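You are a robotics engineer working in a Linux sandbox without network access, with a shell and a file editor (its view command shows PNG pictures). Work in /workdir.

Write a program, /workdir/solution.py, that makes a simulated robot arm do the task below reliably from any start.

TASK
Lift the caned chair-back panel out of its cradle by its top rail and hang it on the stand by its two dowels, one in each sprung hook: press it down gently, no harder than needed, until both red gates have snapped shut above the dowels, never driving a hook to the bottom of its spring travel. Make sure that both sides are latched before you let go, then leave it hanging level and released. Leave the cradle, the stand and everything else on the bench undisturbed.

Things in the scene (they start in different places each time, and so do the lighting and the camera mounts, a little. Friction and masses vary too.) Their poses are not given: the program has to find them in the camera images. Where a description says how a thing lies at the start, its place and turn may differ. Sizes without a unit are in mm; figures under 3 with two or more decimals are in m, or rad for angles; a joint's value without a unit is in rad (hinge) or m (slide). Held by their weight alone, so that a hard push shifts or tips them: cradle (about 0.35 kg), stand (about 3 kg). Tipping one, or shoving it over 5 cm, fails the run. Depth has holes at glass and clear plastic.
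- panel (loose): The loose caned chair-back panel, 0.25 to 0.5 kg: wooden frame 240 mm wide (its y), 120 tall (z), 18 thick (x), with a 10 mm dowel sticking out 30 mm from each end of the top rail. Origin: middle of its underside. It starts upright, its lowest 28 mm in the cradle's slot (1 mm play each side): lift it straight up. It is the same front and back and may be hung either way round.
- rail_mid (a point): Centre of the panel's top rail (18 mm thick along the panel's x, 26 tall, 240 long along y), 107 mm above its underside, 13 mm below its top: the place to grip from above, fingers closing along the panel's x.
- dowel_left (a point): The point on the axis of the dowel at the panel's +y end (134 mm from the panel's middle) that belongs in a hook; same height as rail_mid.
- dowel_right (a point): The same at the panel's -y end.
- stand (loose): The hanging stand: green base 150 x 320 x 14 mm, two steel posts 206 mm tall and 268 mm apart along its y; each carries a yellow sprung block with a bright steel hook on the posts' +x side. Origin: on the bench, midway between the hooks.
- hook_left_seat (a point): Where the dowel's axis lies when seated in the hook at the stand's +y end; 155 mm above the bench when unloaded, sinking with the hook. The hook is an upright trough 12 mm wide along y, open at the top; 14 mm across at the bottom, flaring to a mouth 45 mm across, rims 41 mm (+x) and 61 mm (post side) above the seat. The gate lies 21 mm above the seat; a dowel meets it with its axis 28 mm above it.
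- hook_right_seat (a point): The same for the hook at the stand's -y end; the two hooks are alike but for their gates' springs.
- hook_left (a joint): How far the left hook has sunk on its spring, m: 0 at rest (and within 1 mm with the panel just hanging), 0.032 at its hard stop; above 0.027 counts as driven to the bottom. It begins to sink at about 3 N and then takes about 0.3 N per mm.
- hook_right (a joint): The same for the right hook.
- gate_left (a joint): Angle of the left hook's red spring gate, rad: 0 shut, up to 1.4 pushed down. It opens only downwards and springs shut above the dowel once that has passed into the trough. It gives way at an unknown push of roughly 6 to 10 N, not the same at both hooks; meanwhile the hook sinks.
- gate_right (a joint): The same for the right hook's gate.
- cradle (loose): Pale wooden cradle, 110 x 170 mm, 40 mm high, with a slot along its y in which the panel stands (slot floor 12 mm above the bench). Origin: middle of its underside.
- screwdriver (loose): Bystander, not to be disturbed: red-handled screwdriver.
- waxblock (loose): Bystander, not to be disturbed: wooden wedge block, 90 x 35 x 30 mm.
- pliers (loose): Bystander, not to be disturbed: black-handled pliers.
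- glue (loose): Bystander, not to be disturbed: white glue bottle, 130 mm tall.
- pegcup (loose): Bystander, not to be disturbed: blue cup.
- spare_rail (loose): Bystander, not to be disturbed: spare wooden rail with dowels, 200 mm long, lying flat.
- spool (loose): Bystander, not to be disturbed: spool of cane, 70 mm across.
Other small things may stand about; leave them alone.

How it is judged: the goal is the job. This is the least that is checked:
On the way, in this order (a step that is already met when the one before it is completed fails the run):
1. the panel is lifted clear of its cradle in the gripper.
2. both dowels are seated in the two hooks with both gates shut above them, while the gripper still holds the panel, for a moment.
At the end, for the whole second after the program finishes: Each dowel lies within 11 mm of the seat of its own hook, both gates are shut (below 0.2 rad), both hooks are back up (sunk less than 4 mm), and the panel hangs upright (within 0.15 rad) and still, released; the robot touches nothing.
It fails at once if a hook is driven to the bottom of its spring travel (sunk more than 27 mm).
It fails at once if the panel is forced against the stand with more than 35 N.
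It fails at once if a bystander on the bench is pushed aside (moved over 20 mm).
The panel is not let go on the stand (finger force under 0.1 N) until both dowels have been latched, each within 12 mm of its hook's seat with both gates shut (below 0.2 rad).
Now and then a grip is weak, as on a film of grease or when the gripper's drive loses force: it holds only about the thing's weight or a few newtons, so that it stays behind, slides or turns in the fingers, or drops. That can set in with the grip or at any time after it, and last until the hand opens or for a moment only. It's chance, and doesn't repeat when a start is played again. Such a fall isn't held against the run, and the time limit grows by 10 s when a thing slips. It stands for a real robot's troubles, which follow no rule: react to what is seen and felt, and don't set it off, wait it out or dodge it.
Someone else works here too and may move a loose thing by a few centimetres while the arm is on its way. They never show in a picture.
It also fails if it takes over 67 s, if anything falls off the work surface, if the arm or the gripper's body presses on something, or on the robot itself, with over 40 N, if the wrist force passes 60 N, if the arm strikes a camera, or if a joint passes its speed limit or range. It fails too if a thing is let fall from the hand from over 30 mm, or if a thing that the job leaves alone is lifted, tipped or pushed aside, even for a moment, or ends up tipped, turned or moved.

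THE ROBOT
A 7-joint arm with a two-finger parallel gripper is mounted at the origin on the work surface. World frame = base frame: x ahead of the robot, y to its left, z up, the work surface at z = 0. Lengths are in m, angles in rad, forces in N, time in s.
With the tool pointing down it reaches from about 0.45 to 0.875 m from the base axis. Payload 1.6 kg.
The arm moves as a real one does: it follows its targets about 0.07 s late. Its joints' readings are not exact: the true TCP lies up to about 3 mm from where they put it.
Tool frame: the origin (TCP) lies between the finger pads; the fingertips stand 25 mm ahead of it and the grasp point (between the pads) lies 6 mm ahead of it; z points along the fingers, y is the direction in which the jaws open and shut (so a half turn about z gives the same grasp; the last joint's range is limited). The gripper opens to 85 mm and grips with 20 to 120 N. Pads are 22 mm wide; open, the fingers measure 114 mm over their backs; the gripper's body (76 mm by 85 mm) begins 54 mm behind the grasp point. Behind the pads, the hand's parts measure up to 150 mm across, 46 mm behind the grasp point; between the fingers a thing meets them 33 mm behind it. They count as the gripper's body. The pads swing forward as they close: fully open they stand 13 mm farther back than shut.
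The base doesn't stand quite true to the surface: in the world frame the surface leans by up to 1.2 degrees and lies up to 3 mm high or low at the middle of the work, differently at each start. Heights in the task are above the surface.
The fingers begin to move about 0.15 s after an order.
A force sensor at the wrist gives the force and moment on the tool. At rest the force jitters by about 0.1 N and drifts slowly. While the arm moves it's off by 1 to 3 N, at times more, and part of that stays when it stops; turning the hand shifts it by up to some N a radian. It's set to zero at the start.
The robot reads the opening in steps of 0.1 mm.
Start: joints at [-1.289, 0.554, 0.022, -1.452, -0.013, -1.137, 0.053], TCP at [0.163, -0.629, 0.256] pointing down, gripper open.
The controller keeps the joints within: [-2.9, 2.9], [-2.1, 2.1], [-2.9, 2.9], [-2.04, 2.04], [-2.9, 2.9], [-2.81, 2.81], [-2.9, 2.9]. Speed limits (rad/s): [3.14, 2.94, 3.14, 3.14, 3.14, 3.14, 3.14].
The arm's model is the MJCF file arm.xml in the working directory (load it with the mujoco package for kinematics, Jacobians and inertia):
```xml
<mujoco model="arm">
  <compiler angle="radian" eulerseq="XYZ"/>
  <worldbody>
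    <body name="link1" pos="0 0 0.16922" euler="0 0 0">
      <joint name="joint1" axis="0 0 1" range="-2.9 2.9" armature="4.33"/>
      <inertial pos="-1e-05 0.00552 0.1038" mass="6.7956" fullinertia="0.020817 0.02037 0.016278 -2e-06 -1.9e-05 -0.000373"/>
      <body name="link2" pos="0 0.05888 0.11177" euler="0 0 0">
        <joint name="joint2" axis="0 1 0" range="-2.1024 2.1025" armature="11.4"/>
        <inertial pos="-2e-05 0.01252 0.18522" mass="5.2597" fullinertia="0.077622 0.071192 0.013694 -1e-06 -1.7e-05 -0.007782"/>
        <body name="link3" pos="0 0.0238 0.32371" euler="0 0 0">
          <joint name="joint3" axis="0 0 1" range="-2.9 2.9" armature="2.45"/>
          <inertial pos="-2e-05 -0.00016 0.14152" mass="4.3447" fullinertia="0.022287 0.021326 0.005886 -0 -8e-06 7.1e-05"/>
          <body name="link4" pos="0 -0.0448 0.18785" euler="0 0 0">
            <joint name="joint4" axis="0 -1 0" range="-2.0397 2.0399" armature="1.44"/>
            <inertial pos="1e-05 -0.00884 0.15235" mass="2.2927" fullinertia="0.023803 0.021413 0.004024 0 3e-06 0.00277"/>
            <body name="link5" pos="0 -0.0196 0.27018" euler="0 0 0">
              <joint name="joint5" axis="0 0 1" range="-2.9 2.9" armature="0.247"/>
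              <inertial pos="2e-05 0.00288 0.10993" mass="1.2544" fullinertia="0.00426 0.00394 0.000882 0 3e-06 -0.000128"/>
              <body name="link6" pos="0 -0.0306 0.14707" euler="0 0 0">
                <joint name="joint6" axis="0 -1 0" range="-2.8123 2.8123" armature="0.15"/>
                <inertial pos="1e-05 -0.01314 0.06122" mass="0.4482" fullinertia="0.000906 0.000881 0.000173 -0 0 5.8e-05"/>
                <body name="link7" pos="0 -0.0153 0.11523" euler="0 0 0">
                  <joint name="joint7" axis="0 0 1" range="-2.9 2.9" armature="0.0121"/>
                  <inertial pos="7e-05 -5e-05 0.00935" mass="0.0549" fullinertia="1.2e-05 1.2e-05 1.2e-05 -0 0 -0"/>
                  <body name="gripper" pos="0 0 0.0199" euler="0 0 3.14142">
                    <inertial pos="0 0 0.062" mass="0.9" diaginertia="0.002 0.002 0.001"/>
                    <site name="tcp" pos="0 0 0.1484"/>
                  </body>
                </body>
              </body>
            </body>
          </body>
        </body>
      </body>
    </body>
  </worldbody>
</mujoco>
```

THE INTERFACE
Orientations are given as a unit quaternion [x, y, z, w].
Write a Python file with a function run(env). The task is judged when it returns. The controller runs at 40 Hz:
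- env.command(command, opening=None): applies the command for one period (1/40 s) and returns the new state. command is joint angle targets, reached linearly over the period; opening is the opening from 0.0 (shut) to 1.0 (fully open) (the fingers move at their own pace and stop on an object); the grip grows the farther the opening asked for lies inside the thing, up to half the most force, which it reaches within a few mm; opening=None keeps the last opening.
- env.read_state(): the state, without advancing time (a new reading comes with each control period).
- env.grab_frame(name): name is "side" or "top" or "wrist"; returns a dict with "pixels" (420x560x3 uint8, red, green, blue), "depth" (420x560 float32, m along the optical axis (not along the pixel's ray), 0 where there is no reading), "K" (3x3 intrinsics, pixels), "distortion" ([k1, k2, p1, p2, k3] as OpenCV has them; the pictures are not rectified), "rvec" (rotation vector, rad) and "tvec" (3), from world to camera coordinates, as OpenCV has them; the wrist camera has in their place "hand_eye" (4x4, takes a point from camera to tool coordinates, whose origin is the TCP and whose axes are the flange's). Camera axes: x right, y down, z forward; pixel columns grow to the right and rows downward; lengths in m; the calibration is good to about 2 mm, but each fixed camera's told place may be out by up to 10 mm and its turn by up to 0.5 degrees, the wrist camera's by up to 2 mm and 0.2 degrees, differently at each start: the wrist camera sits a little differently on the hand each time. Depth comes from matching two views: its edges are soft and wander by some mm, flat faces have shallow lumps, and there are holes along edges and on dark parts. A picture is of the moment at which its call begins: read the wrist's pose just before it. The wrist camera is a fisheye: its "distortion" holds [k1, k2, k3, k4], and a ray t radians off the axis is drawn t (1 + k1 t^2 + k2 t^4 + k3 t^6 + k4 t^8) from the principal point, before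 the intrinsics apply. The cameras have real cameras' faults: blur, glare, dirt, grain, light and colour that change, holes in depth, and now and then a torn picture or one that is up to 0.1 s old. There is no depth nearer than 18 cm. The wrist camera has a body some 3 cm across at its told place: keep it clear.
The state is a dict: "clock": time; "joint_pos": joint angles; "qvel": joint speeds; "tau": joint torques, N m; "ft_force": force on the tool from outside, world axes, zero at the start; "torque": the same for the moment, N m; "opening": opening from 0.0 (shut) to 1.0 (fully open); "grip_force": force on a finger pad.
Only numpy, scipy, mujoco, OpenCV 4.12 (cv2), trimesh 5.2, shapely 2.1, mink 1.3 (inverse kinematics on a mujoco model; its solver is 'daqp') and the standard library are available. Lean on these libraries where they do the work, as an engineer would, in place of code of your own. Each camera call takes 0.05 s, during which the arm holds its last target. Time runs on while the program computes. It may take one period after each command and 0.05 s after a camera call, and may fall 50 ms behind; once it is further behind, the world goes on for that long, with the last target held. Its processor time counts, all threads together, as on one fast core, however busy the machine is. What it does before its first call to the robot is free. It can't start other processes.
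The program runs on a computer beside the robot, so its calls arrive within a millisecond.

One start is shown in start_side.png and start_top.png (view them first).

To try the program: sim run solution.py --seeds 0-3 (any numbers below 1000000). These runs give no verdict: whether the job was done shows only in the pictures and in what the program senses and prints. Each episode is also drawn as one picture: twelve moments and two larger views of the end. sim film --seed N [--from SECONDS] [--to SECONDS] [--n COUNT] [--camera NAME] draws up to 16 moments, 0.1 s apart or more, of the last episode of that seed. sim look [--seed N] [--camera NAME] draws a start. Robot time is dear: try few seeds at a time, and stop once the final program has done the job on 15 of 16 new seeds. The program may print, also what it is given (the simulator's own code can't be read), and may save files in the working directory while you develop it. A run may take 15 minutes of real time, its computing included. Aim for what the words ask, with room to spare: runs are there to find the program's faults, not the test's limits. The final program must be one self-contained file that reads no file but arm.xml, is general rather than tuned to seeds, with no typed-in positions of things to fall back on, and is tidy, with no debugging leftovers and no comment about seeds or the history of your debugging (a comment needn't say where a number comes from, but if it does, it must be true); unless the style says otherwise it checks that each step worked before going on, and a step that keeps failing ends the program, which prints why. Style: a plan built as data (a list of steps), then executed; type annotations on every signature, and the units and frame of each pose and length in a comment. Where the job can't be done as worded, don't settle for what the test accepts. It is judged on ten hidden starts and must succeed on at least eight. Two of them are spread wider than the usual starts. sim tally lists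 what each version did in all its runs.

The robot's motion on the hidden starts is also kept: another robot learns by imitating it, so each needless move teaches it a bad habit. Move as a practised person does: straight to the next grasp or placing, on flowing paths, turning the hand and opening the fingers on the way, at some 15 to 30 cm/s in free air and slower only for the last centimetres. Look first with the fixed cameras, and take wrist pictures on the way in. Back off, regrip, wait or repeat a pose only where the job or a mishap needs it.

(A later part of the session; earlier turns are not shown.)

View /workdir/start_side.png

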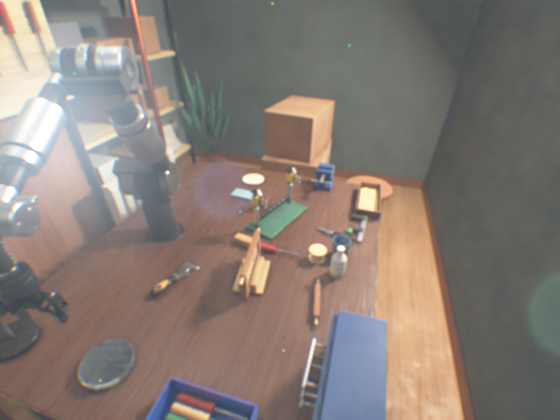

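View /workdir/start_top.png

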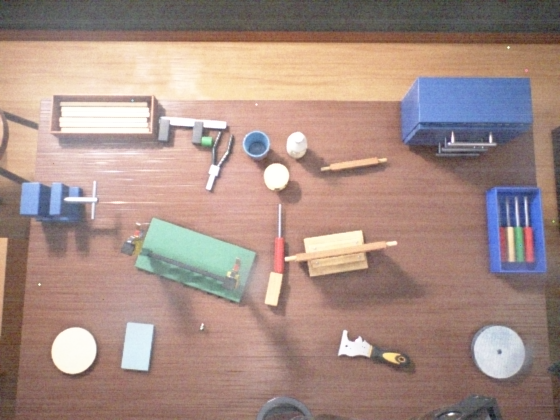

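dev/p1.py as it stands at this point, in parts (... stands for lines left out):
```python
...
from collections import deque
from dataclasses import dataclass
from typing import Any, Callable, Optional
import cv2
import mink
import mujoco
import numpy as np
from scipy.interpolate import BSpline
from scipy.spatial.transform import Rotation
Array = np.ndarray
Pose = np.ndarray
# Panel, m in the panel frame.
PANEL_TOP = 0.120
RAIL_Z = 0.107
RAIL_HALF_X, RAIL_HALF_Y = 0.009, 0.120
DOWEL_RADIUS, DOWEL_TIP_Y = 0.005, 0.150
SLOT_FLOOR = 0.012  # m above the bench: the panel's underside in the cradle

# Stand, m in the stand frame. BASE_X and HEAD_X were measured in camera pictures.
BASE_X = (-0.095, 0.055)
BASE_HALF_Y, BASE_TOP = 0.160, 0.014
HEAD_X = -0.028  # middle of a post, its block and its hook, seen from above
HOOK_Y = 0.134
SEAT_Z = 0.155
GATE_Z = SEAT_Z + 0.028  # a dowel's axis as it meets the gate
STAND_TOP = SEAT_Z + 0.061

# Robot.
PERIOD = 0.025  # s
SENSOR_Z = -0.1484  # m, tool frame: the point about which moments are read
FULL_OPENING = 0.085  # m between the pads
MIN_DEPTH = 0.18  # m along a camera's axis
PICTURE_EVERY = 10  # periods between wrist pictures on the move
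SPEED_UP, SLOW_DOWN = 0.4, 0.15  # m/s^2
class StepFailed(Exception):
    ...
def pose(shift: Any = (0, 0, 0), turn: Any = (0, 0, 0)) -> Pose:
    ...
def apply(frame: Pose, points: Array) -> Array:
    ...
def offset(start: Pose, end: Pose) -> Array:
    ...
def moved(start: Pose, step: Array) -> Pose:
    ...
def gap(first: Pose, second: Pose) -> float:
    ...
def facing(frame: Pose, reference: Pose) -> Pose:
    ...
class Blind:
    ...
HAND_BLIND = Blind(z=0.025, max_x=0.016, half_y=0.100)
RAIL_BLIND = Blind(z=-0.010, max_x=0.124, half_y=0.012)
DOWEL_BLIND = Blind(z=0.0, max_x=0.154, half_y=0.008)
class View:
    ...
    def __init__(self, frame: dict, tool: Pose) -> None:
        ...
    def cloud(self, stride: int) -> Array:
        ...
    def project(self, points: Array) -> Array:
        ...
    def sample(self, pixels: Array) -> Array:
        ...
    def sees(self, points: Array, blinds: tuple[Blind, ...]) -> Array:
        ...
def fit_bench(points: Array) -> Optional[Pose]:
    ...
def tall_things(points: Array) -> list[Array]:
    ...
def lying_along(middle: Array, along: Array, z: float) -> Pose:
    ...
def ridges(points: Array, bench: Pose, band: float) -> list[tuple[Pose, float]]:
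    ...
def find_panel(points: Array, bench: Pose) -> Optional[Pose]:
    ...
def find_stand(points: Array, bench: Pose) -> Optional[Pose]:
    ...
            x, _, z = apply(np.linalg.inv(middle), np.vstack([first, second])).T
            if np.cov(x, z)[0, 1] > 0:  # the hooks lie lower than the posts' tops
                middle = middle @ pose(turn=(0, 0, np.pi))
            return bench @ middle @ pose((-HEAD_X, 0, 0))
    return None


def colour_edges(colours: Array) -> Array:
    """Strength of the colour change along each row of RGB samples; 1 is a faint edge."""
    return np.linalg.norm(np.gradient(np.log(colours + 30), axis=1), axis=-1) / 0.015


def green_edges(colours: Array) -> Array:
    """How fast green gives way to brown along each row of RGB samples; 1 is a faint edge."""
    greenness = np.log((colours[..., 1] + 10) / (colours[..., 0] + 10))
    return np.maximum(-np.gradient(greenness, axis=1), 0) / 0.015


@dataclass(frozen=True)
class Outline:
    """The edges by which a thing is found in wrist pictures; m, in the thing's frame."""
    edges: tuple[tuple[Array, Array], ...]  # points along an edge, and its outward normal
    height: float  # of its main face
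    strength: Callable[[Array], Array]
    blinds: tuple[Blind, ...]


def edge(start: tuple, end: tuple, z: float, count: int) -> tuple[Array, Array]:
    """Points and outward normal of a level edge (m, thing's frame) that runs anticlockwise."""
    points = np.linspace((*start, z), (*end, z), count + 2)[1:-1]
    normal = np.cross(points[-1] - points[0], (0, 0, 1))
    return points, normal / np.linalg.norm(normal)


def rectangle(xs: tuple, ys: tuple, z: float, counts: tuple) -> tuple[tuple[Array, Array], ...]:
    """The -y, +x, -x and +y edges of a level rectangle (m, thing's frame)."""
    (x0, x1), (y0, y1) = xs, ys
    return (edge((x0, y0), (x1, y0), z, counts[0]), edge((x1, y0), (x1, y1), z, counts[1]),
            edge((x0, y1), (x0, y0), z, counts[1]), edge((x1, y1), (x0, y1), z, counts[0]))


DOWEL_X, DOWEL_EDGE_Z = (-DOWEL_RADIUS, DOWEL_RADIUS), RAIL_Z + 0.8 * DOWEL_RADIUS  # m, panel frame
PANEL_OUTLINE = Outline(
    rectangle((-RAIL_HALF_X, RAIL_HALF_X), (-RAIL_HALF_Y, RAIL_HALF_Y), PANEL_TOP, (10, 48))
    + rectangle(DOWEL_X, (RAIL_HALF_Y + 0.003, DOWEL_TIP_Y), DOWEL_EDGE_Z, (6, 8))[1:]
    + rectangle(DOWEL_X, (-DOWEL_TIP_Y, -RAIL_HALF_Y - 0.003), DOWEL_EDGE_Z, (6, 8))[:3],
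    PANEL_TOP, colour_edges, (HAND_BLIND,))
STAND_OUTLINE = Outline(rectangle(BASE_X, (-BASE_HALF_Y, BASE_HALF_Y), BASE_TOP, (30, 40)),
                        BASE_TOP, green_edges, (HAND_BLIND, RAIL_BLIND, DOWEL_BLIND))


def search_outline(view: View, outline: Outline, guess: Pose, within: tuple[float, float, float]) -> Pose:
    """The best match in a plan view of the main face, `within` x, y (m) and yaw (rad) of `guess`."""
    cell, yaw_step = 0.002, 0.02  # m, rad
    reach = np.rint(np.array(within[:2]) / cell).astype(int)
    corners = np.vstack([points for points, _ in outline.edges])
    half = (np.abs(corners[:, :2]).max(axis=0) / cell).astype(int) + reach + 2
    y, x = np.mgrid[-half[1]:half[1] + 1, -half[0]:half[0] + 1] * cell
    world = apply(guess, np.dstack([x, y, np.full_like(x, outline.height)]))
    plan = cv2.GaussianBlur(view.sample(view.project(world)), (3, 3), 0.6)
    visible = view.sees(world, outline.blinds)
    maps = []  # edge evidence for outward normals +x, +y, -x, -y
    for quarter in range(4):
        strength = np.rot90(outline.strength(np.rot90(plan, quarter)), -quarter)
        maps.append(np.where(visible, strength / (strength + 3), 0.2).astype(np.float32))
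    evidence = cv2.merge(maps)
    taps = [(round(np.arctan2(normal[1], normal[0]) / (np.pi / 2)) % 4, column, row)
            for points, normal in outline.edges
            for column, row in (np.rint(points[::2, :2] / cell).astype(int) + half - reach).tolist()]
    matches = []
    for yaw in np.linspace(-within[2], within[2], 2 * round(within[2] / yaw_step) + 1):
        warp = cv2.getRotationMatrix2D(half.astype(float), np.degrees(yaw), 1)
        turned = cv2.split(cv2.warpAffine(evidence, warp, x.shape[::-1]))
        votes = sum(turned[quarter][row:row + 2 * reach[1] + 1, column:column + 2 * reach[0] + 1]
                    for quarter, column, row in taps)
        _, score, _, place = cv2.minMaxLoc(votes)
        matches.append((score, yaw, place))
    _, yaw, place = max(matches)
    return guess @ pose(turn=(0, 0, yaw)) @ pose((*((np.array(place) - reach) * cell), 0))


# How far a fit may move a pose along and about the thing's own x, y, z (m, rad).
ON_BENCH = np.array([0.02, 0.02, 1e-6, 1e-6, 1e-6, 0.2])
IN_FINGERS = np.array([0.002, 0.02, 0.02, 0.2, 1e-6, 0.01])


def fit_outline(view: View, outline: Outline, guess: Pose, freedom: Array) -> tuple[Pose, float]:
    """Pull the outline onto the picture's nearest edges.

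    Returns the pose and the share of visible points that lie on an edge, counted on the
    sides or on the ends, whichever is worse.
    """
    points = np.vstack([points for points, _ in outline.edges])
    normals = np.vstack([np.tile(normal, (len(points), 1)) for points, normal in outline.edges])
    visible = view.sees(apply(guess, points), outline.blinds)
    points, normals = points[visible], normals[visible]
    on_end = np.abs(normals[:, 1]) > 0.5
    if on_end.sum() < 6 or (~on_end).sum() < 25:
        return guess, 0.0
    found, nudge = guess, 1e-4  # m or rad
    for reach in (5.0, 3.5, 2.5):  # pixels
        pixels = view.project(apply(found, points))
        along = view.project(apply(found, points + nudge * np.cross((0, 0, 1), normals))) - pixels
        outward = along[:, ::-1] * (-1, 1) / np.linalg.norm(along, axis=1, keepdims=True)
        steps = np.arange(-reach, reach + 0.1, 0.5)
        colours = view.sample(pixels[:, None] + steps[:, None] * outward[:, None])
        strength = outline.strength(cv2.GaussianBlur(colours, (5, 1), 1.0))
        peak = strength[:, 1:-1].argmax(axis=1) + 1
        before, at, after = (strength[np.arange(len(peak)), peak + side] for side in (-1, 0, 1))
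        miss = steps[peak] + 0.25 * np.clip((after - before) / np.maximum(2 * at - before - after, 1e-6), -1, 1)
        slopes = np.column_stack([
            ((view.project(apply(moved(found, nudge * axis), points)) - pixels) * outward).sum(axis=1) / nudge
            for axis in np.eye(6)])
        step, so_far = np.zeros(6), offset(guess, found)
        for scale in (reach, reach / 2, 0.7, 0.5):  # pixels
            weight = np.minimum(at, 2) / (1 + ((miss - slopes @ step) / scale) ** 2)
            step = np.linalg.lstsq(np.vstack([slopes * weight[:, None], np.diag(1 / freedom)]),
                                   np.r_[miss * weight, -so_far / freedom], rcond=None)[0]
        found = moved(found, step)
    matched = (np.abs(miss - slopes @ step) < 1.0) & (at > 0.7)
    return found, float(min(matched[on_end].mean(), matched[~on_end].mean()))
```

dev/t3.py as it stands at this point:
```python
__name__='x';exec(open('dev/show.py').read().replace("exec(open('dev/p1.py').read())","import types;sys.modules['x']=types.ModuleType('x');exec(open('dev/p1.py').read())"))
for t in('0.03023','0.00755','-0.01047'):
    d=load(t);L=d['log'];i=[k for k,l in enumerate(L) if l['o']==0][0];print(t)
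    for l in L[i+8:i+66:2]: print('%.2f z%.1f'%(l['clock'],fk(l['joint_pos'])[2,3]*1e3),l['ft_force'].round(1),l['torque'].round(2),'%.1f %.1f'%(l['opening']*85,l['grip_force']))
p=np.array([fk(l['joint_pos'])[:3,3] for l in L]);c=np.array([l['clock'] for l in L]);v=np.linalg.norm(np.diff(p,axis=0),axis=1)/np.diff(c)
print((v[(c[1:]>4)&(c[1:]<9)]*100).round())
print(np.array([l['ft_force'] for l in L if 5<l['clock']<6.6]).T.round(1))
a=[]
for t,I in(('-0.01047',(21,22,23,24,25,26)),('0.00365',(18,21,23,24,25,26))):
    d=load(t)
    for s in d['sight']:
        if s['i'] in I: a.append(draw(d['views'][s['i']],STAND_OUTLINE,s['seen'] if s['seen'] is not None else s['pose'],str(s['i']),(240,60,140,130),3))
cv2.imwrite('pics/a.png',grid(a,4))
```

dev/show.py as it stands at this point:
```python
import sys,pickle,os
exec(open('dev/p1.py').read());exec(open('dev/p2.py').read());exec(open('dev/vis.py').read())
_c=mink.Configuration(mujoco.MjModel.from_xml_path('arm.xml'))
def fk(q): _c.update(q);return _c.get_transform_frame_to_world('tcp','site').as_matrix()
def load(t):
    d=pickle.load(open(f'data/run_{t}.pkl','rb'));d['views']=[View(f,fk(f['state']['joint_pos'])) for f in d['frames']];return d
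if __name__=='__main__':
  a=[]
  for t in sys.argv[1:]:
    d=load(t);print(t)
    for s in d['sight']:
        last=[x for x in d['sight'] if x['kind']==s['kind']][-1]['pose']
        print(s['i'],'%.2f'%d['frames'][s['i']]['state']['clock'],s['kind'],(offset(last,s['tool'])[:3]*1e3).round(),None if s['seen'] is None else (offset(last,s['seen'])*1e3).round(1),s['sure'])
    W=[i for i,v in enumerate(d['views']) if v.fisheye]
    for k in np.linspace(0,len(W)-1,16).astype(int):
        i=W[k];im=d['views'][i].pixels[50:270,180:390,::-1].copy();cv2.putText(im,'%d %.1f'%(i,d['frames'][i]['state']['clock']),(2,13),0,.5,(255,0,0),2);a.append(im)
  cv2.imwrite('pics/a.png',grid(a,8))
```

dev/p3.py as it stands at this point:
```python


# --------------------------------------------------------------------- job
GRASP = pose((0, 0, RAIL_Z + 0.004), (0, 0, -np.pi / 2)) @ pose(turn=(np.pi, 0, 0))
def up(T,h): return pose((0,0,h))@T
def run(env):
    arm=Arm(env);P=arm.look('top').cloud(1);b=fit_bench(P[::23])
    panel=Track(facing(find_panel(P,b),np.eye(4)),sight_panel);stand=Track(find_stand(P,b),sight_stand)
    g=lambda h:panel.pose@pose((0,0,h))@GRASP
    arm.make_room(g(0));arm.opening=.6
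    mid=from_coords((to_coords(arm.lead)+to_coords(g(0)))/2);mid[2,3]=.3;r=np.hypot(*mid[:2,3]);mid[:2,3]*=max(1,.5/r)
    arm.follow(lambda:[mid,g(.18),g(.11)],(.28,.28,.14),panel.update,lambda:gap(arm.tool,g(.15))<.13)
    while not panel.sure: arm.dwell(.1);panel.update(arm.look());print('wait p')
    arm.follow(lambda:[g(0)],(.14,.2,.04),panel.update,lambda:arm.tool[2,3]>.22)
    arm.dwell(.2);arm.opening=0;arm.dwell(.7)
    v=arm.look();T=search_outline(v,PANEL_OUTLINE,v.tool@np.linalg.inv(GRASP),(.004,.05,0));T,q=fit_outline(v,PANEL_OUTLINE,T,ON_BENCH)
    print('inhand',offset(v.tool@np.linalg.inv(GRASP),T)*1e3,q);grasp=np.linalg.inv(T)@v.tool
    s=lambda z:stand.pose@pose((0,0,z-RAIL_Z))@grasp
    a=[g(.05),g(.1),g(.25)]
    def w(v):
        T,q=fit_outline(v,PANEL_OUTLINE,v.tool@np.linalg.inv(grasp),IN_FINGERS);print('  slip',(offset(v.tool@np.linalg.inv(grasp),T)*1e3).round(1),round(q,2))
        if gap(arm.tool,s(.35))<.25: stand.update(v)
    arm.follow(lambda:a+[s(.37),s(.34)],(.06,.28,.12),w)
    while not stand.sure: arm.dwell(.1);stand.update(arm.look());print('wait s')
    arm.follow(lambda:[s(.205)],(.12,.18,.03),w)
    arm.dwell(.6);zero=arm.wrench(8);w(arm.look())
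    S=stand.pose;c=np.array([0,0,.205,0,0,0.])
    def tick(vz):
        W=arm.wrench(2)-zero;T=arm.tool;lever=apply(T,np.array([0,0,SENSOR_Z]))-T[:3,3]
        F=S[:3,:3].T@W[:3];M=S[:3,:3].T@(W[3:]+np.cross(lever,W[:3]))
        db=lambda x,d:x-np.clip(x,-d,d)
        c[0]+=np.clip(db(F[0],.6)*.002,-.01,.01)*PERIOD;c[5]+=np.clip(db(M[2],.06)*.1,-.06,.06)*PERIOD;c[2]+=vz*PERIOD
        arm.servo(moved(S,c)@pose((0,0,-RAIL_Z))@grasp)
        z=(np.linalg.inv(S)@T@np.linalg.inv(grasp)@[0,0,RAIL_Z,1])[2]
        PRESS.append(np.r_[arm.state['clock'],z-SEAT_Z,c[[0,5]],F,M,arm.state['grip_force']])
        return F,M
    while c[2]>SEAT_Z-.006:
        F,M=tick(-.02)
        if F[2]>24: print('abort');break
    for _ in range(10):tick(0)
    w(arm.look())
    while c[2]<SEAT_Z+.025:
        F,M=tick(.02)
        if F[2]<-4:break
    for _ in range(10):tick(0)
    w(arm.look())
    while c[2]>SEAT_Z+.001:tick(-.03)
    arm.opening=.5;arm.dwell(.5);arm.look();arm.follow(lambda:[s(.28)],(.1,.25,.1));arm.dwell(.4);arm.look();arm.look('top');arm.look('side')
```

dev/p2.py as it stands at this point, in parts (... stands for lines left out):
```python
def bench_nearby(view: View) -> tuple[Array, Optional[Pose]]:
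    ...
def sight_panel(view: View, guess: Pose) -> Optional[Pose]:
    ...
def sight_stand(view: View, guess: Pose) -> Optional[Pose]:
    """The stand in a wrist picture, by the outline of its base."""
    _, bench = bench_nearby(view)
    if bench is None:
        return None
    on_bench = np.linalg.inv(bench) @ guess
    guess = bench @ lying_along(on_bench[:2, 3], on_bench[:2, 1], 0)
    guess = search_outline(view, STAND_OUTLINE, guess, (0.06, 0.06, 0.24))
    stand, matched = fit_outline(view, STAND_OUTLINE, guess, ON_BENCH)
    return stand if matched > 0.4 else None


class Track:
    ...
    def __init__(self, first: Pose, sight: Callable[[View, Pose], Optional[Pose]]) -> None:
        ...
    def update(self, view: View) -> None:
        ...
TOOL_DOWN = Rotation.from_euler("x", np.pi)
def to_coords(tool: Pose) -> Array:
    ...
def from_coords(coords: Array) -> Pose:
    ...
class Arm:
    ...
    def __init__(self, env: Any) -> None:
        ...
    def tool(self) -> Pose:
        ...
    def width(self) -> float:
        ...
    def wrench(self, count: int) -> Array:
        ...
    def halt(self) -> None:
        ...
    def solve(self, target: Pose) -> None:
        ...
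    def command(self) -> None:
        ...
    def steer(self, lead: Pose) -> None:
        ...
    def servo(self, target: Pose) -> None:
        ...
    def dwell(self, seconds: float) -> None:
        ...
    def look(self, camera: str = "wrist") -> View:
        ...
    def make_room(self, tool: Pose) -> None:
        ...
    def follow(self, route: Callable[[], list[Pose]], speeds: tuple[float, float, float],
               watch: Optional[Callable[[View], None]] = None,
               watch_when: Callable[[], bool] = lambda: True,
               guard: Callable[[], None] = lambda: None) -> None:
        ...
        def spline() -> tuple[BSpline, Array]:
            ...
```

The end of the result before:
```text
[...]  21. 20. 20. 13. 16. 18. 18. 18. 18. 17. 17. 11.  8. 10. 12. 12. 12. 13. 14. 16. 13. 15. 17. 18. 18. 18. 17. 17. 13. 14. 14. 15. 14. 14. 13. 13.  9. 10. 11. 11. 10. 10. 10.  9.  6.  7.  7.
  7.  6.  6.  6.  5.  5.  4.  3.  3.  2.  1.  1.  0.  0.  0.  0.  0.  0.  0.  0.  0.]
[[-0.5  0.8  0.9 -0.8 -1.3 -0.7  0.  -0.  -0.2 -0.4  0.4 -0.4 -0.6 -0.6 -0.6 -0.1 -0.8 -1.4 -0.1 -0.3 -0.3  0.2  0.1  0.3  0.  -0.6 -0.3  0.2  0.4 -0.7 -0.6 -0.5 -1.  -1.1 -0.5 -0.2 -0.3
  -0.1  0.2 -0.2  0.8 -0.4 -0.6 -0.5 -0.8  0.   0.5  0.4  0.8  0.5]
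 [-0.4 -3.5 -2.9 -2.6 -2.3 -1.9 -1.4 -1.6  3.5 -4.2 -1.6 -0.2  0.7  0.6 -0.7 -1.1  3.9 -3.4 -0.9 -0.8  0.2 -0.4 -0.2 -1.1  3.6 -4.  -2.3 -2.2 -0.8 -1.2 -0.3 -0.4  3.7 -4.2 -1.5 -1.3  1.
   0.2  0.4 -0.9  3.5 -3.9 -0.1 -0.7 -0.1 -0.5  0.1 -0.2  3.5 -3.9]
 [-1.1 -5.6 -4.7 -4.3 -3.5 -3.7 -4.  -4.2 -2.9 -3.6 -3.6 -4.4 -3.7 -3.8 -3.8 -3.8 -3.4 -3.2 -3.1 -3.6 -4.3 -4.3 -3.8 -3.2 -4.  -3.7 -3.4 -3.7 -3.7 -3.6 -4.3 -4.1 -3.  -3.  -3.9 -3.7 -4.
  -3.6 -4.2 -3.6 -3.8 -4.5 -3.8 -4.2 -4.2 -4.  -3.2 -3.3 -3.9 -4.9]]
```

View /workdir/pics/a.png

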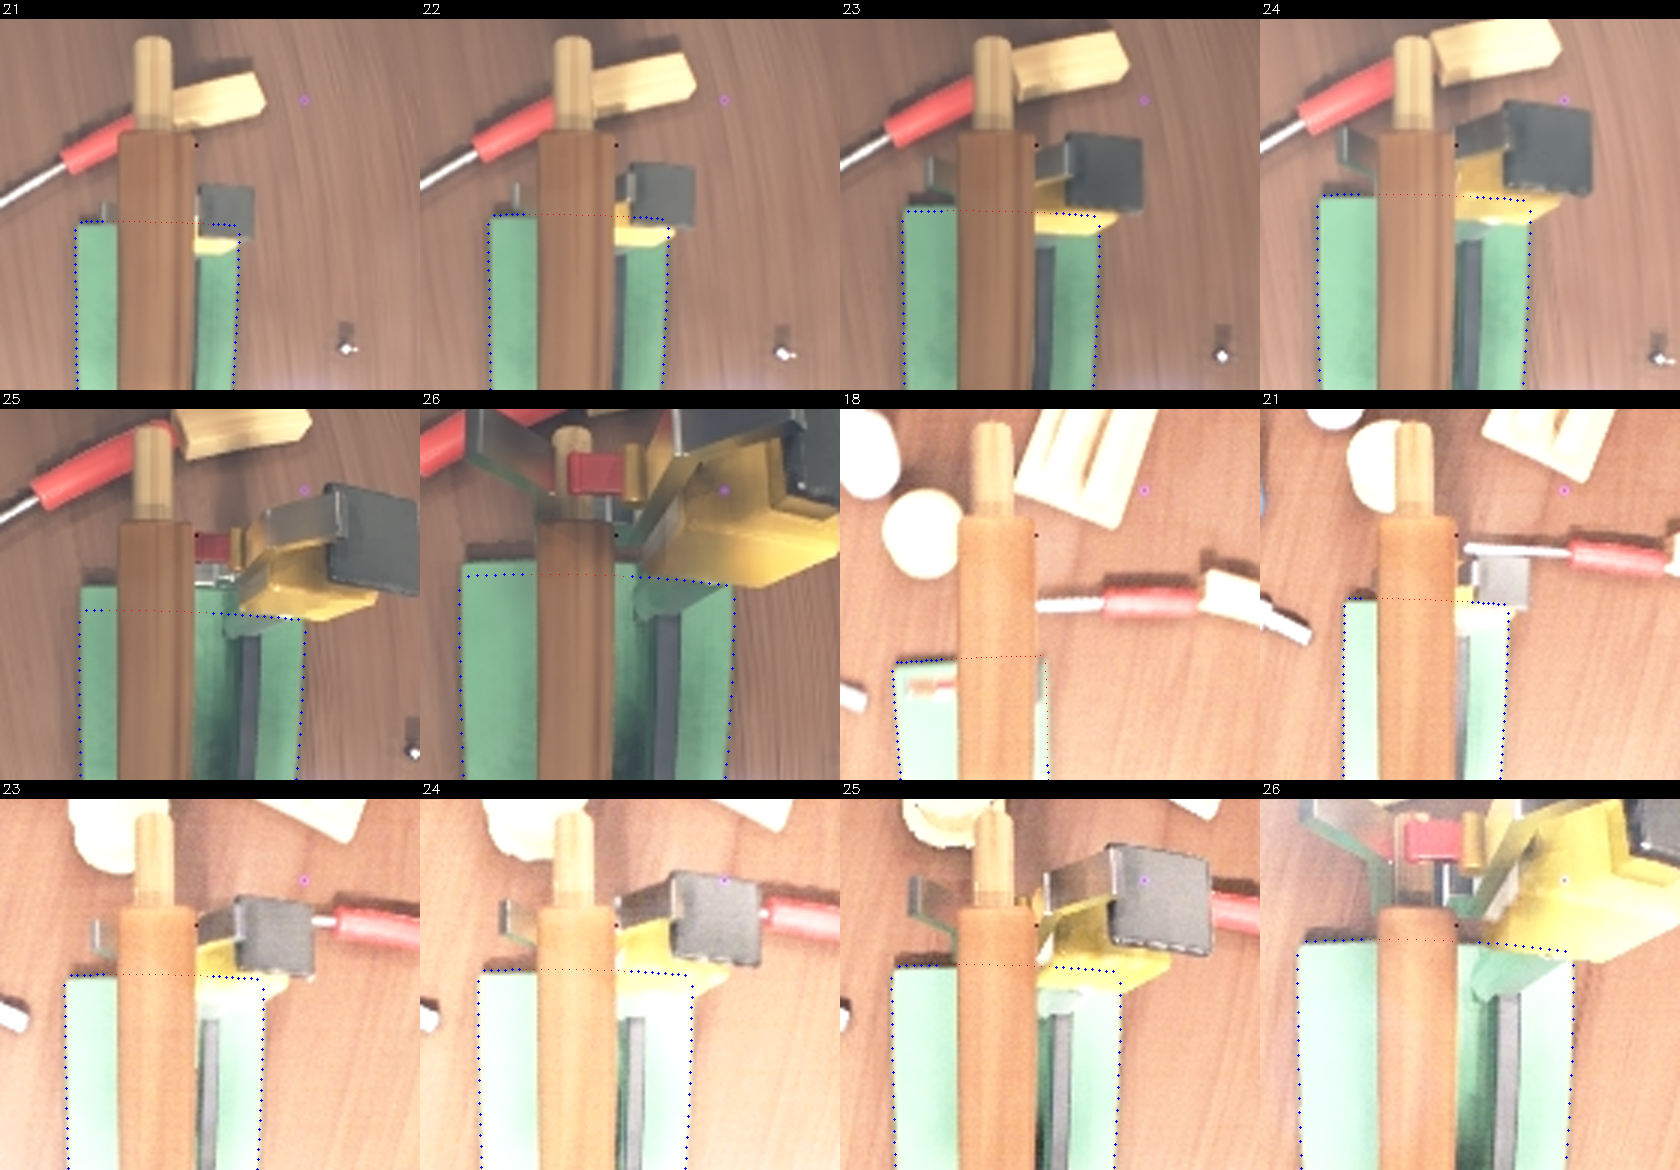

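```bash
cd /workdir; python - <<'E'
s=open('dev/p1.py').read()
s=s[:s.index("def colour_edges")]+'''def colour_edges(colours: Array) -> Array:
    """Strength of the colour change along each row of RGB samples; 1 is a faint edge."""
    return np.linalg.norm(np.gradient(colours, axis=1), axis=-1) / (0.015 * (colours.mean() + 20))


def green_edges(colours: Array) -> Array:
    """How fast green gives way to brown along each row of RGB samples; 1 is a faint edge."""
    greenness = colours[..., 1] - 0.75 * colours[..., 0]
    return np.maximum(-np.gradient(greenness, axis=1), 0) / (0.01 * (colours.mean() + 20))


@dataclass(frozen=True)
class Face:
    """Edge points at about one height, with their outward normals; m, in the thing's frame."""
    points: Array
    normals: Array
    strength: Callable[[Array], Array]


@dataclass(frozen=True)
class Outline:
    """The edges by which a thing is found in wrist pictures."""
    faces: tuple[Face, ...]
    blinds: tuple[Blind, ...]
    cell: float  # m, the grid on which it is searched for


def face(strength: Callable[[Array], Array], *edges: tuple[tuple, tuple, float, int]) -> Face:
    """A face from the edges of its +y half, which are mirrored to -y.

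    An edge runs anticlockwise: start and end (x, y) and height (m, thing's frame), number of points.
    """
    points, normals = [], []
    for start, end, z, count in edges:
        line = np.linspace((*start, z), (*end, z), count + 2)[1:-1]
        normal = np.cross(line[-1] - line[0], (0, 0, 1))
        points.extend(line)
        normals.extend([normal / np.linalg.norm(normal)] * count)
    return Face(*(np.vstack([half, np.array(half) * (1, -1, 1)]) for half in (points, normals)), strength)


def three_sides(half_x: float, from_y: float, to_y: float, z: float, counts: tuple[int, int]) -> list:
    """The sides and the +y end of a bar along y (m, thing's frame), as edges for face()."""
    return [((half_x, from_y), (half_x, to_y), z, counts[0]),
            ((half_x, to_y), (-half_x, to_y), z, counts[1]),
            ((-half_x, to_y), (-half_x, from_y), z, counts[0])]


PANEL_OUTLINE = Outline(
    (face(colour_edges, *three_sides(RAIL_HALF_X, 0, RAIL_HALF_Y, PANEL_TOP, (24, 10))),
     face(colour_edges, *three_sides(DOWEL_RADIUS, RAIL_HALF_Y + 0.004, DOWEL_TIP_Y,
                                     RAIL_Z + 0.8 * DOWEL_RADIUS, (10, 6)))),
    (HAND_BLIND,), cell=0.001)
# Of the base's ends only the part ahead of the hooks is used: the blocks hide the rest.
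STAND_OUTLINE = Outline(
    (face(green_edges,
          ((BASE_X[1], 0), (BASE_X[1], BASE_HALF_Y), BASE_TOP, 24),
          ((BASE_X[1], BASE_HALF_Y), (0, BASE_HALF_Y), BASE_TOP, 16),
          ((BASE_X[0], BASE_HALF_Y - 0.03), (BASE_X[0], 0), BASE_TOP, 20)),
     face(colour_edges,
          ((CAP_X[1], CAP_Y[1]), (CAP_X[0], CAP_Y[1]), CAP_TOP, 8),
          ((CAP_X[0], CAP_Y[1]), (CAP_X[0], CAP_Y[0]), CAP_TOP, 6),
          ((CAP_X[0], CAP_Y[0]), (CAP_X[1], CAP_Y[0]), CAP_TOP, 8))),
    (HAND_BLIND, RAIL_BLIND, DOWEL_BLIND), cell=0.002)


def search_outline(view: View, outline: Outline, guess: Pose, within: tuple[float, float, float]) -> Pose:
    """The best match in plan views of the faces, `within` x, y (m) and yaw (rad) of `guess`."""
    reach = np.rint(np.array(within[:2]) / outline.cell).astype(int)
    yaws = np.linspace(-within[2], within[2], 2 * round(within[2] / 0.02) + 1)
    votes = np.zeros((len(yaws), 2 * reach[1] + 1, 2 * reach[0] + 1), np.float32)
    for part in outline.faces:
        cells = np.rint(part.points[:, :2] / outline.cell).astype(int)
        half = np.abs(cells).max(axis=0) + reach
        y, x = np.mgrid[-half[1]:half[1] + 1, -half[0]:half[0] + 1] * outline.cell
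        world = apply(guess, np.dstack([x, y, np.full_like(x, part.points[0, 2])]))
        plan = cv2.GaussianBlur(view.sample(view.project(world)), (3, 3), 0.7)
        visible = view.sees(world, outline.blinds)
        quarters = np.rint(np.arctan2(part.normals[:, 1], part.normals[:, 0]) / (np.pi / 2)) % 4
        for quarter in range(4):
            strength = np.rot90(part.strength(np.rot90(plan, quarter)), -quarter)
            evidence = np.where(visible, strength / (strength + 4), 0.25).astype(np.float32)
            taps = (cells[quarters == quarter][::2] + half - reach).tolist()
            for yaw, tally in zip(yaws, votes):
                warp = cv2.getRotationMatrix2D(half.astype(float), np.degrees(yaw), 1)
                turned = cv2.warpAffine(evidence, warp, x.shape[::-1])
                for column, row in taps:
                    tally += turned[row:row + tally.shape[0], column:column + tally.shape[1]]
    best, row, column = np.unravel_index(votes.argmax(), votes.shape)
    return guess @ pose(turn=(0, 0, yaws[best])) @ pose((*(((column, row) - reach) * outline.cell), 0))


# How far a fit may move a pose along and about the thing's own x, y, z (m, rad).
LEVEL = np.array([0.02, 0.02, 1e-6, 1e-6, 1e-6, 0.2])
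SLIDING = np.array([1e-6, 0.01, 0.02, 0.1, 1e-6, 1e-6])


def fit_outline(view: View, outline: Outline, guess: Pose, freedom: Array) -> tuple[Pose, float]:
    """Pull the outline onto the picture's nearest edges.

    Returns the pose and the share of visible points that lie on an edge, counted on the
    sides or on the ends, whichever is worse.
    """
    shown = [view.sees(apply(guess, part.points), outline.blinds) for part in outline.faces]
    points = np.vstack([part.points[mask] for part, mask in zip(outline.faces, shown)])
    normals = np.vstack([part.normals[mask] for part, mask in zip(outline.faces, shown)])
    owner = np.repeat(np.arange(len(shown)), [mask.sum() for mask in shown])
    on_end = np.abs(normals[:, 1]) > 0.5
    if on_end.sum() < 10 or (~on_end).sum() < 25:
        return guess, 0.0
    found, nudge = guess, 1e-4  # m or rad
    for reach in (3.5, 2.5, 2.0):  # pixels
        pixels = view.project(apply(found, points))
        along = view.project(apply(found, points + nudge * np.cross((0, 0, 1), normals))) - pixels
        outward = along[:, ::-1] * (-1, 1) / np.linalg.norm(along, axis=1, keepdims=True)
        steps = np.arange(-reach, reach + 0.1, 0.5)
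        colours = cv2.GaussianBlur(view.sample(pixels[:, None] + steps[:, None] * outward[:, None]), (5, 1), 1)
        strength = np.choose(owner[:, None], [part.strength(colours) for part in outline.faces])
        peak = strength[:, 1:-1].argmax(axis=1) + 1
        before, at, after = (strength[np.arange(len(peak)), peak + side] for side in (-1, 0, 1))
        miss = steps[peak] + 0.25 * np.clip((after - before) / np.maximum(2 * at - before - after, 1e-6), -1, 1)
        slopes = np.column_stack([
            ((view.project(apply(moved(found, nudge * axis), points)) - pixels) * outward).sum(axis=1) / nudge
            for axis in np.eye(6)])
        step, so_far = np.zeros(6), offset(guess, found)
        for scale in (reach, reach / 2, 0.7, 0.5):  # pixels
            weight = np.minimum(at, 2) / np.sqrt(1 + ((miss - slopes @ step) / scale) ** 2)
            step = np.linalg.lstsq(np.vstack([slopes * weight[:, None], np.diag(1 / freedom)]),
                                   np.r_[miss * weight, -so_far / freedom], rcond=None)[0]
        found = moved(found, step)
    matched = (np.abs(miss - slopes @ step) < 0.9) & (at > 1)
    return found, float(min(matched[on_end].mean(), matched[~on_end].mean()))
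'''
s=s.replace("BASE_X and HEAD_X were measured in camera pictures.","The x values and the caps' size were measured in wrist pictures.").replace("HEAD_X = -0.028","CAP_X, CAP_Y, CAP_TOP = (-0.056, -0.028), (0.120, 0.148), 0.206  # the plate on the +y post\nHEAD_X = -0.028").replace("measured in wrist pictures","measured in pictures")
open('dev/p1.py','w').write(s)
s=open('dev/show.py').read()
i=s.index("if __name__");open('dev/base.py','w').write(s[:i]);open('dev/show.py','w').write("exec(open('dev/base.py').read())\n"+s[i:])
E
cat > dev/t4.py <<'E'
exec(open('dev/base.py').read())
import time;cv2.setNumThreads(1)
G=pose((0, 0, RAIL_Z + 0.004), (0, 0, -np.pi / 2)) @ pose(turn=(np.pi, 0, 0))
r=lambda a,b,k=[0,1,5]:(offset(a,b)[k]*1e3).round(1)
for t in('0.00365','0.03023','-0.01047','0.00755'):
    d=load(t);print(t);S=[s for s in d['sight'] if s['kind']=='sight_stand'];ref=sight_stand(d['views'][S[-3]['i']],S[-3]['pose'])
    for s in S:
        v=d['views'][s['i']];t0=time.time();T=sight_stand(v,s['guess']);t0=time.time()-t0
        if T is None: print(s['i'],None);continue
        o=STAND_OUTLINE;B,qb=fit_outline(v,Outline(o.faces[:1],o.blinds,0),T,LEVEL);C,qc=fit_outline(v,Outline(o.faces[1:]*5,o.blinds,0),T,LEVEL*[1,1,1,1,1,1e-5])
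        print(s['i'],r(ref,v.tool,[1,2]),r(ref,T),round(fit_outline(v,o,T,LEVEL)[1],2),'base',r(ref,B),round(qb,2),'cap',r(ref,C),round(qc,2),'%.0fms'%(t0*1e3))
    P=[s for s in d['sight'] if s['kind']=='sight_panel']
    for i in(P[-1]['i'],P[-1]['i']+1):
        v=d['views'][i];t0=time.time();T,q=fit_outline(v,PANEL_OUTLINE,search_outline(v,PANEL_OUTLINE,P[-1]['pose']@pose((.01,.02,0)),(.04,.04,.04)),LEVEL);print('panel rgb',r(P[-1]['pose'],T),q,time.time()-t0)
    N=v.tool@np.linalg.inv(G);T,q=fit_outline(v,PANEL_OUTLINE,search_outline(v,PANEL_OUTLINE,N,(.004,.04,0)),LEVEL);print('inhand',r(N,T),q);H=np.linalg.inv(v.tool)@T
    for v in d['views'][i:-4][:30 if t in('0.00365','-0.01047') else 5]:
        T,q=fit_outline(v,PANEL_OUTLINE,v.tool@H,SLIDING);Z,qz=fit_outline(v,PANEL_OUTLINE,v.tool@H,SLIDING*[1,1e-4,1,1e-5,1,1])
        D=np.array([[0,-.134,RAIL_Z],[0,.134,RAIL_Z]]);print('    ',((apply(np.linalg.inv(v.tool@H)@T,D)-D)*1e3).round(1).ravel()[[1,2,5]],round(q,2),r(v.tool@H,Z,[2]),round(qz,2))
E
OMP_NUM_THREADS=1 python dev/t4.py
```

```text
0.00365
Traceback (most recent call last):
  File "/workdir/dev/t4.py", line 6, in <module>
    d=load(t);print(t);S=[s for s in d['sight'] if s['kind']=='sight_stand'];ref=sight_stand(d['views'][S[-3]['i']],S[-3]['pose'])
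                                                                                 ~~~~~~~~~~~^^^^^^^^^^^^^^^^^^^^^^^^^^^^^^^^^^^^^^
  File "<string>", line 35, in sight_stand
NameError: name 'ON_BENCH' is not defined
```

```bash
cd /workdir; sed -i 's/ON_BENCH/LEVEL/; s/(0.06, 0.06, 0.24)/(0.06, 0.06, 0.12)/' dev/p2.py; OMP_NUM_THREADS=1 python dev/t4.py
```

```text
0.00365
15 None
16 None
17 [-76.9 370.2] [ 1.5 -1.7  2. ] 1.0 base [ 1.4 -1.7  1.9] 1.0 cap [ 1.5 -1.7  2. ] 0.0 32ms
18 [-34.5 362.8] [ 5.4  9.4 23.1] 1.0 base [ 5.4  9.3 24.1] 1.0 cap [ 5.4  9.4 23.1] 0.0 32ms
19 [-10.8 353.2] [ 0.3 -1.4  4.6] 0.76 base [ 0.3 -1.4  4.6] 0.0 cap [-0.2 -1.4  4.6] 0.88 33ms
20 [ -2.3 347.7] [ 2.8  6.6 10.2] 0.94 base [ 2.8  6.6 10.2] 0.0 cap [ 1.7  5.9 10.2] 0.88 34ms
21 [  8.6 334.1] [ 0.2 -0.7  1.6] 1.0 base [ 0.2 -0.7  1.6] 0.0 cap [-1.  -0.8  1.6] 1.0 34ms
22 [  6.2 295. ] [ 0.1 -0.5  0.4] 0.96 base [ 0.1 -0.5  0.4] 0.0 cap [-0.4 -0.6  0.4] 0.88 33ms
23 [  3.5 258.2] [ 0.1 -0.5  0.2] 0.71 base [ 0.1 -0.5  0.2] 0.0 cap [-2.6 -1.   0.2] 0.88 33ms
24 [  1. 231.] [ 0.3  0.2 -4.7] 0.84 base [ 0.3  0.2 -4.7] 0.0 cap [-1.2  0.4 -4.7] 0.81 32ms
25 [ -0.9 208.6] [0.  0.  0.1] 0.85 base [-0.  -0.2  4. ] 1.0 cap [-2.   0.1  0.1] 0.62 32ms
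26 [ -0.7 152.8] [-0.2  0.3  4.4] 0.78 base [-0.1  0.3  4.2] 1.0 cap [-2.8  0.3  4.4] 0.5 33ms
27 [ -0.4 173.7] [-0.1  0.1  3.9] 0.7 base [-0.1  0.2  4.5] 1.0 cap [-2.8  0.1  3.9] 0.56 33ms
panel rgb [-2.2 -1.4 16.6] 0.7702702702702703 0.024489164352416992
panel rgb [-0.2 -1.5  1.9] 0.5625 0.023679494857788086
inhand [-0.1 -1.4  2.1] 0.5625
     [ 0.3  2.1 -8.4] 0.94 [0.4] 0.69
     [ 0.2  2.2 -8.9] 0.88 [0.3] 0.69
     [  0.2   2.4 -12.4] 0.93 [0.3] 0.56
     [ -0.2   2.7 -15.9] 0.5 [3.1] 0.38
     [ -0.6   1.8 -11.6] 0.88 [1.2] 0.62
     [ -1.1   1.2 -13. ] 0.75 [2.1] 0.69
     [-0.1  1.9 -2.5] 0.81 [1.6] 0.75
     [-0.5  1.2 -2.6] 0.77 [1.9] 0.75
     [-1.6 -1.1 -8.8] 0.91 [1.2] 0.79
     [-0.9 -0.1 -6.7] 0.84 [0.6] 0.69
     [ 0.2  2.5 -4.1] 0.75 [1.6] 0.69
     [-0.4  0.9 -7.3] 0.89 [0.5] 0.62
     [-0.6  0.7 -5.8] 0.81 [0.9] 0.75
     [-0.9 -0.2 -6.9] 0.94 [0.3] 0.62
     [-1.1 -0.2 -8.1] 0.81 [0.2] 0.56
     [-1.   0.3 -2.7] 0.75 [1.6] 0.75
     [-0.7  0.5 -4. ] 0.88 [0.8] 0.75
     [-0.1  0.8  0.9] 0.75 [0.9] 0.75
     [-0.5  0.6  0.3] 0.56 [1.2] 0.62
     [ 0.7  2.1 -1. ] 0.5 [0.7] 0.62
     [ 0.6  2.7 -2.8] 0.89 [1.1] 0.88
     [ 0.2  2.1 -2.4] 0.88 [1.2] 0.88
0.03023
16 [228.8 376.2] [ 0.6 -1.  -8.6] 0.89 base [ 0.8 -0.6 -4.9] 0.93 cap [-2.3 -2.4 -8.6] 0.75 34ms
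17 [157.2 374.6] [ 0.9 -4.5 -1.8] 0.89 base [ 1.1 -5.5  1. ] 0.88 cap [-2.  -4.7 -1.8] 1.0 33ms
18 [ 89.9 367.6] [ 0.4 -1.6 -2.6] 0.96 base [ 0.5 -0.3 -1.6] 1.0 cap [-3.7 -1.6 -2.6] 0.9 33ms
19 [ 41.6 362.7] [ 0.1 -0.9 -3.7] 0.92 base [ 0.3 -0.1 -2.4] 1.0 cap [-3.1 -1.8 -3.7] 1.0 34ms
20 [  8.9 350.6] [ 0.2  0.  -3.6] 0.75 base [ 0.2  0.  -3.6] 0.0 cap [-3.8 -2.  -3.6] 0.67 34ms
21 [  6.4 345.4] [ 0.1  0.1 -2.3] 0.72 base [ 0.1  0.1 -2.3] 0.0 cap [-4.3 -0.8 -2.3] 0.6 33ms
22 [  6.5 344.2] [ 0.   0.1 -3.9] 0.68 base [ 0.   0.1 -3.9] 0.0 cap [-3.4 -1.8 -3.9] 0.73 33ms
23 [  5.7 335.8] [ 0.1 -0.7 -2.4] 0.74 base [ 0.1 -0.7 -2.4] 0.0 cap [-3.8 -1.6 -2.4] 0.67 33ms
24 [  4.  294.9] [ 0.1 -0.3 -3.2] 0.88 base [ 0.1 -0.3 -3.2] 0.0 cap [-2.9 -1.4 -3.2] 0.56 33ms
25 [  2.1 258. ] [-0.  -0.6 -2.9] 0.64 base [-0.  -0.6 -2.9] 0.0 cap [-2.9 -1.3 -2.9] 0.56 33ms
26 [  0.8 231.1] [ 0.1  0.  -1.6] 0.76 base [ 0.1  0.  -1.6] 0.0 cap [-3.2 -0.7 -1.6] 0.62 33ms
27 [  0.3 208.5] [ 0. -0. -0.] 0.69 base [ 0.  -0.1 -0.3] 1.0 cap [-3.7 -1.5  0. ] 0.67 33ms
28 [  0.5 152.2] [-0.3 -1.8  1.6] 0.83 base [-0.1  0.  -1.6] 1.0 cap [-0.9 -2.   1.6] 0.5 34ms
29 [ -0.  184.4] [-0.3 -1.3  3.4] 0.85 base [-0.1  0.2 -0.9] 1.0 cap [ 0.4 -1.4  3.4] 0.33 33ms
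panel rgb [ 1.5 -1.8  2. ] 0.9375 0.024102449417114258
panel rgb [ 2.8 -2.4 -7.8] 0.6875 0.0237884521484375
inhand [ 3.1 -2.4 -7.6] 0.6875
     [ -1.4  -0.7 -18. ] 0.74 [-0.3] 0.62
     [ -1.4  -0.9 -18.2] 0.76 [-0.3] 0.69
     [ -1.   -3.7 -22.4] 0.79 [-4.6] 0.62
     [-15.4 -36.5 -17.8] 0.0 [-26.7] 0.06
     [2.4 6.3 2.9] 0.25 [4.2] 0.06
-0.01047
16 [-198.6  379.5] [ 10.3 -59.  150.7] 0.43 base [ 10.3 -59.  150.7] 0.0 cap [ 11.5 -58.8 150.7] 0.81 33ms
17 [-135.5  378. ] [ 18.7 -13.3  -9.6] 0.76 base [ 18.7 -13.3  -9.6] 0.0 cap [ 18.3 -13.4  -9.6] 0.88 32ms
18 [-83.3 372. ] [ 17.9 -10.3  -3.4] 0.93 base [ 17.9 -10.3  -3.4] 0.0 cap [ 17.1 -10.8  -3.4] 1.0 33ms
19 [-40.8 361.5] [17.6 -9.3  0.6] 0.96 base [17.6 -9.3  0.6] 0.0 cap [ 16.  -10.    0.6] 1.0 32ms
20 [-28.6 357.8] [17.7 -8.4 -0.9] 1.0 base [17.7 -8.4 -0.9] 0.0 cap [16.4 -8.8 -0.9] 1.0 33ms
21 [-10.4 338.5] [17.6 -8.  -0.5] 0.94 base [17.6 -8.  -0.5] 0.0 cap [16.  -8.5 -0.5] 1.0 33ms
22 [-10.4 297.5] [17.6 -7.7 -0.7] 0.92 base [17.6 -7.7 -0.7] 0.0 cap [16.4 -8.3 -0.7] 0.88 33ms
23 [ -9.4 260.3] [17.7 -6.8 -2.6] 0.84 base [17.7 -6.8 -2.6] 0.0 cap [17.2 -7.5 -2.6] 0.62 33ms
24 [ -8.4 232.8] [17.7 -6.6 -1.7] 0.72 base [17.7 -6.6 -1.7] 0.0 cap [17.2 -7.1 -1.7] 0.75 33ms
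25 [ -7.4 209. ] [0. 0. 0.] 0.65 base [0. 0. 0.] 0.0 cap [-0.1 -0.   0. ] 0.56 33ms
26 [ -6.5 153.4] [-0.3 -0.3  3.4] 0.41 base [ 0.2  0.1 -2. ] 0.96 cap [-0.1  1.1  3.4] 0.33 32ms
27 [ -7.9 174.1] [ 0.1 -0.6 -7.7] 0.73 base [-0.1 -0.9 -3.8] 1.0 cap [-0.1 -0.6 -7.7] 0.56 33ms
panel rgb [-1.2 -0.6  7.5] 1.0 0.023628711700439453
panel rgb [ 0.3 -1.1  0.3] 0.8125 0.023702383041381836
inhand [ 0.2 -1.   0.3] 0.8125
     [-1.1 -2.  -5.4] 0.88 [-0.7] 0.75
     [-1.1 -2.  -5.3] 0.81 [-0.8] 0.75
     [-1.1 -2.3 -5. ] 0.88 [-0.9] 0.62
     [-1.2 -2.2 -5.5] 0.81 [-0.9] 0.75
     [-1.3 -2.4 -7.2] 0.81 [-1.2] 0.69
     [ -1.4  -1.5 -12.1] 0.81 [-0.8] 0.56
     [ -2.5  -4.2 -20. ] 0.81 [-0.9] 0.69
     [ -2.7  -4.6 -19.9] 0.75 [-1.] 0.56
     [ -2.7  -4.7 -19.6] 0.88 [-0.9] 0.62
     [ -1.8  -3.3 -12.1] 0.94 [-0.5] 0.94
     [ -1.5  -2.5 -11. ] 0.86 [-0.5] 0.82
     [-1.5 -2.8 -9.7] 0.88 [-0.6] 0.75
     [-1.3 -2.6 -6.3] 0.84 [-0.7] 0.81
     [-1.4 -2.6 -6.4] 0.94 [-0.4] 0.93
     [ 0.1 -0.1  5.9] 0.89 [0.3] 0.88
     [0.2 0.1 3.1] 0.93 [-0.] 0.93
     [ 1.   1.8 10.5] 0.88 [0.5] 0.82
     [-0.9 -1.4 -4.5] 0.96 [-0.2] 0.96
     [-0.7 -1.1 -4.7] 0.81 [-0.3] 0.91
     [-0.9 -1.7 -3.7] 0.81 [-0.4] 0.81
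     [-1.2 -1.7 -7.8] 0.94 [-0.3] 0.88
     [-0.7 -1.1 -3.9] 0.75 [-0.5] 0.75
     [ 0.2 -0.5 -6.9] 0.95 [-1.6] 0.75
0.00755
15 [218.5 376.1] [  8.9 -27.3   6.6] 0.82 base [  9.  -26.4   7. ] 0.95 cap [  8.1 -28.3   6.6] 0.75 34ms
16 [152. 375.] [  9.  -25.6   6.6] 0.92 base [  9.3 -26.4   6.8] 1.0 cap [  7.  -25.2   6.6] 0.91 34ms
17 [ 94.1 371.5] [  9.  -23.4   4.5] 0.9 base [  9.  -23.4   4.5] 0.0 cap [  6.5 -22.7   4.5] 0.91 33ms
18 [ 46.  366.5] [  9.1 -24.5   3.3] 0.95 base [  9.3 -23.8   5.2] 1.0 cap [  6.8 -24.8   3.3] 1.0 33ms
19 [  8.1 355.7] [  8.6 -29.8   2.7] 0.97 base [  8.7 -30.    5.9] 1.0 cap [  6.9 -29.6   2.7] 1.0 32ms
20 [  1.7 350.6] [  9.3 -23.4   2.8] 0.89 base [  9.3 -23.4   2.8] 0.0 cap [  7.5 -23.6   2.8] 0.83 33ms
21 [ -3.4 337.3] [  9.2 -23.3   1.8] 0.84 base [  9.2 -23.3   1.8] 0.0 cap [  6.6 -23.6   1.8] 0.83 33ms
22 [ -2.8 297.4] [ 0.3 -0.3  0.6] 0.95 base [ 0.3 -0.3  0.6] 0.0 cap [-1.6 -0.7  0.6] 1.0 33ms
23 [ -1.9 260.1] [ 0.2 -0.  -0.1] 0.95 base [ 0.2 -0.  -0.1] 0.0 cap [-0.9 -0.2 -0.1] 0.94 33ms
24 [  9.9 231. ] [ 0.4  2.2 -6.9] 0.83 base [ 0.4  2.2 -6.9] 0.0 cap [-0.1  2.6 -6.9] 0.81 33ms
25 [ 30.9 209. ] [0. 0. 0.] 0.88 base [0. 0. 0.] 0.0 cap [-0.9 -0.4  0. ] 0.88 33ms
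26 [ 31.  152.8] [-0.1  0.4  1.1] 0.84 base [0.1 0.5 2.4] 1.0 cap [-0.5  0.3  1.1] 0.58 33ms
27 [ 30.8 185. ] [ 0.2  1.1 -4. ] 0.46 base [0.1 0.4 3. ] 1.0 cap [-0.2  2.1 -4. ] 0.56 32ms
panel rgb [-0.1 -0.3  9.3] 0.9722222222222222 0.023832321166992188
panel rgb [-0.1 -0.5  4.3] 0.875 0.02354121208190918
inhand [ 0.1 -0.7  4.1] 0.875
     [-0.3 -0.2 -4.4] 0.81 [-0.2] 0.69
     [-0.2 -0.1 -4.5] 0.81 [-0.3] 0.69
     [ 0.2 -2.8 -6.7] 0.88 [-3.3] 0.93
     [-12.5 -16.8 -28.6] 0.12 [-17.] 0.25
     [-12.3 -17.4  13.8] 0.31 [-2.8] 0.12
```

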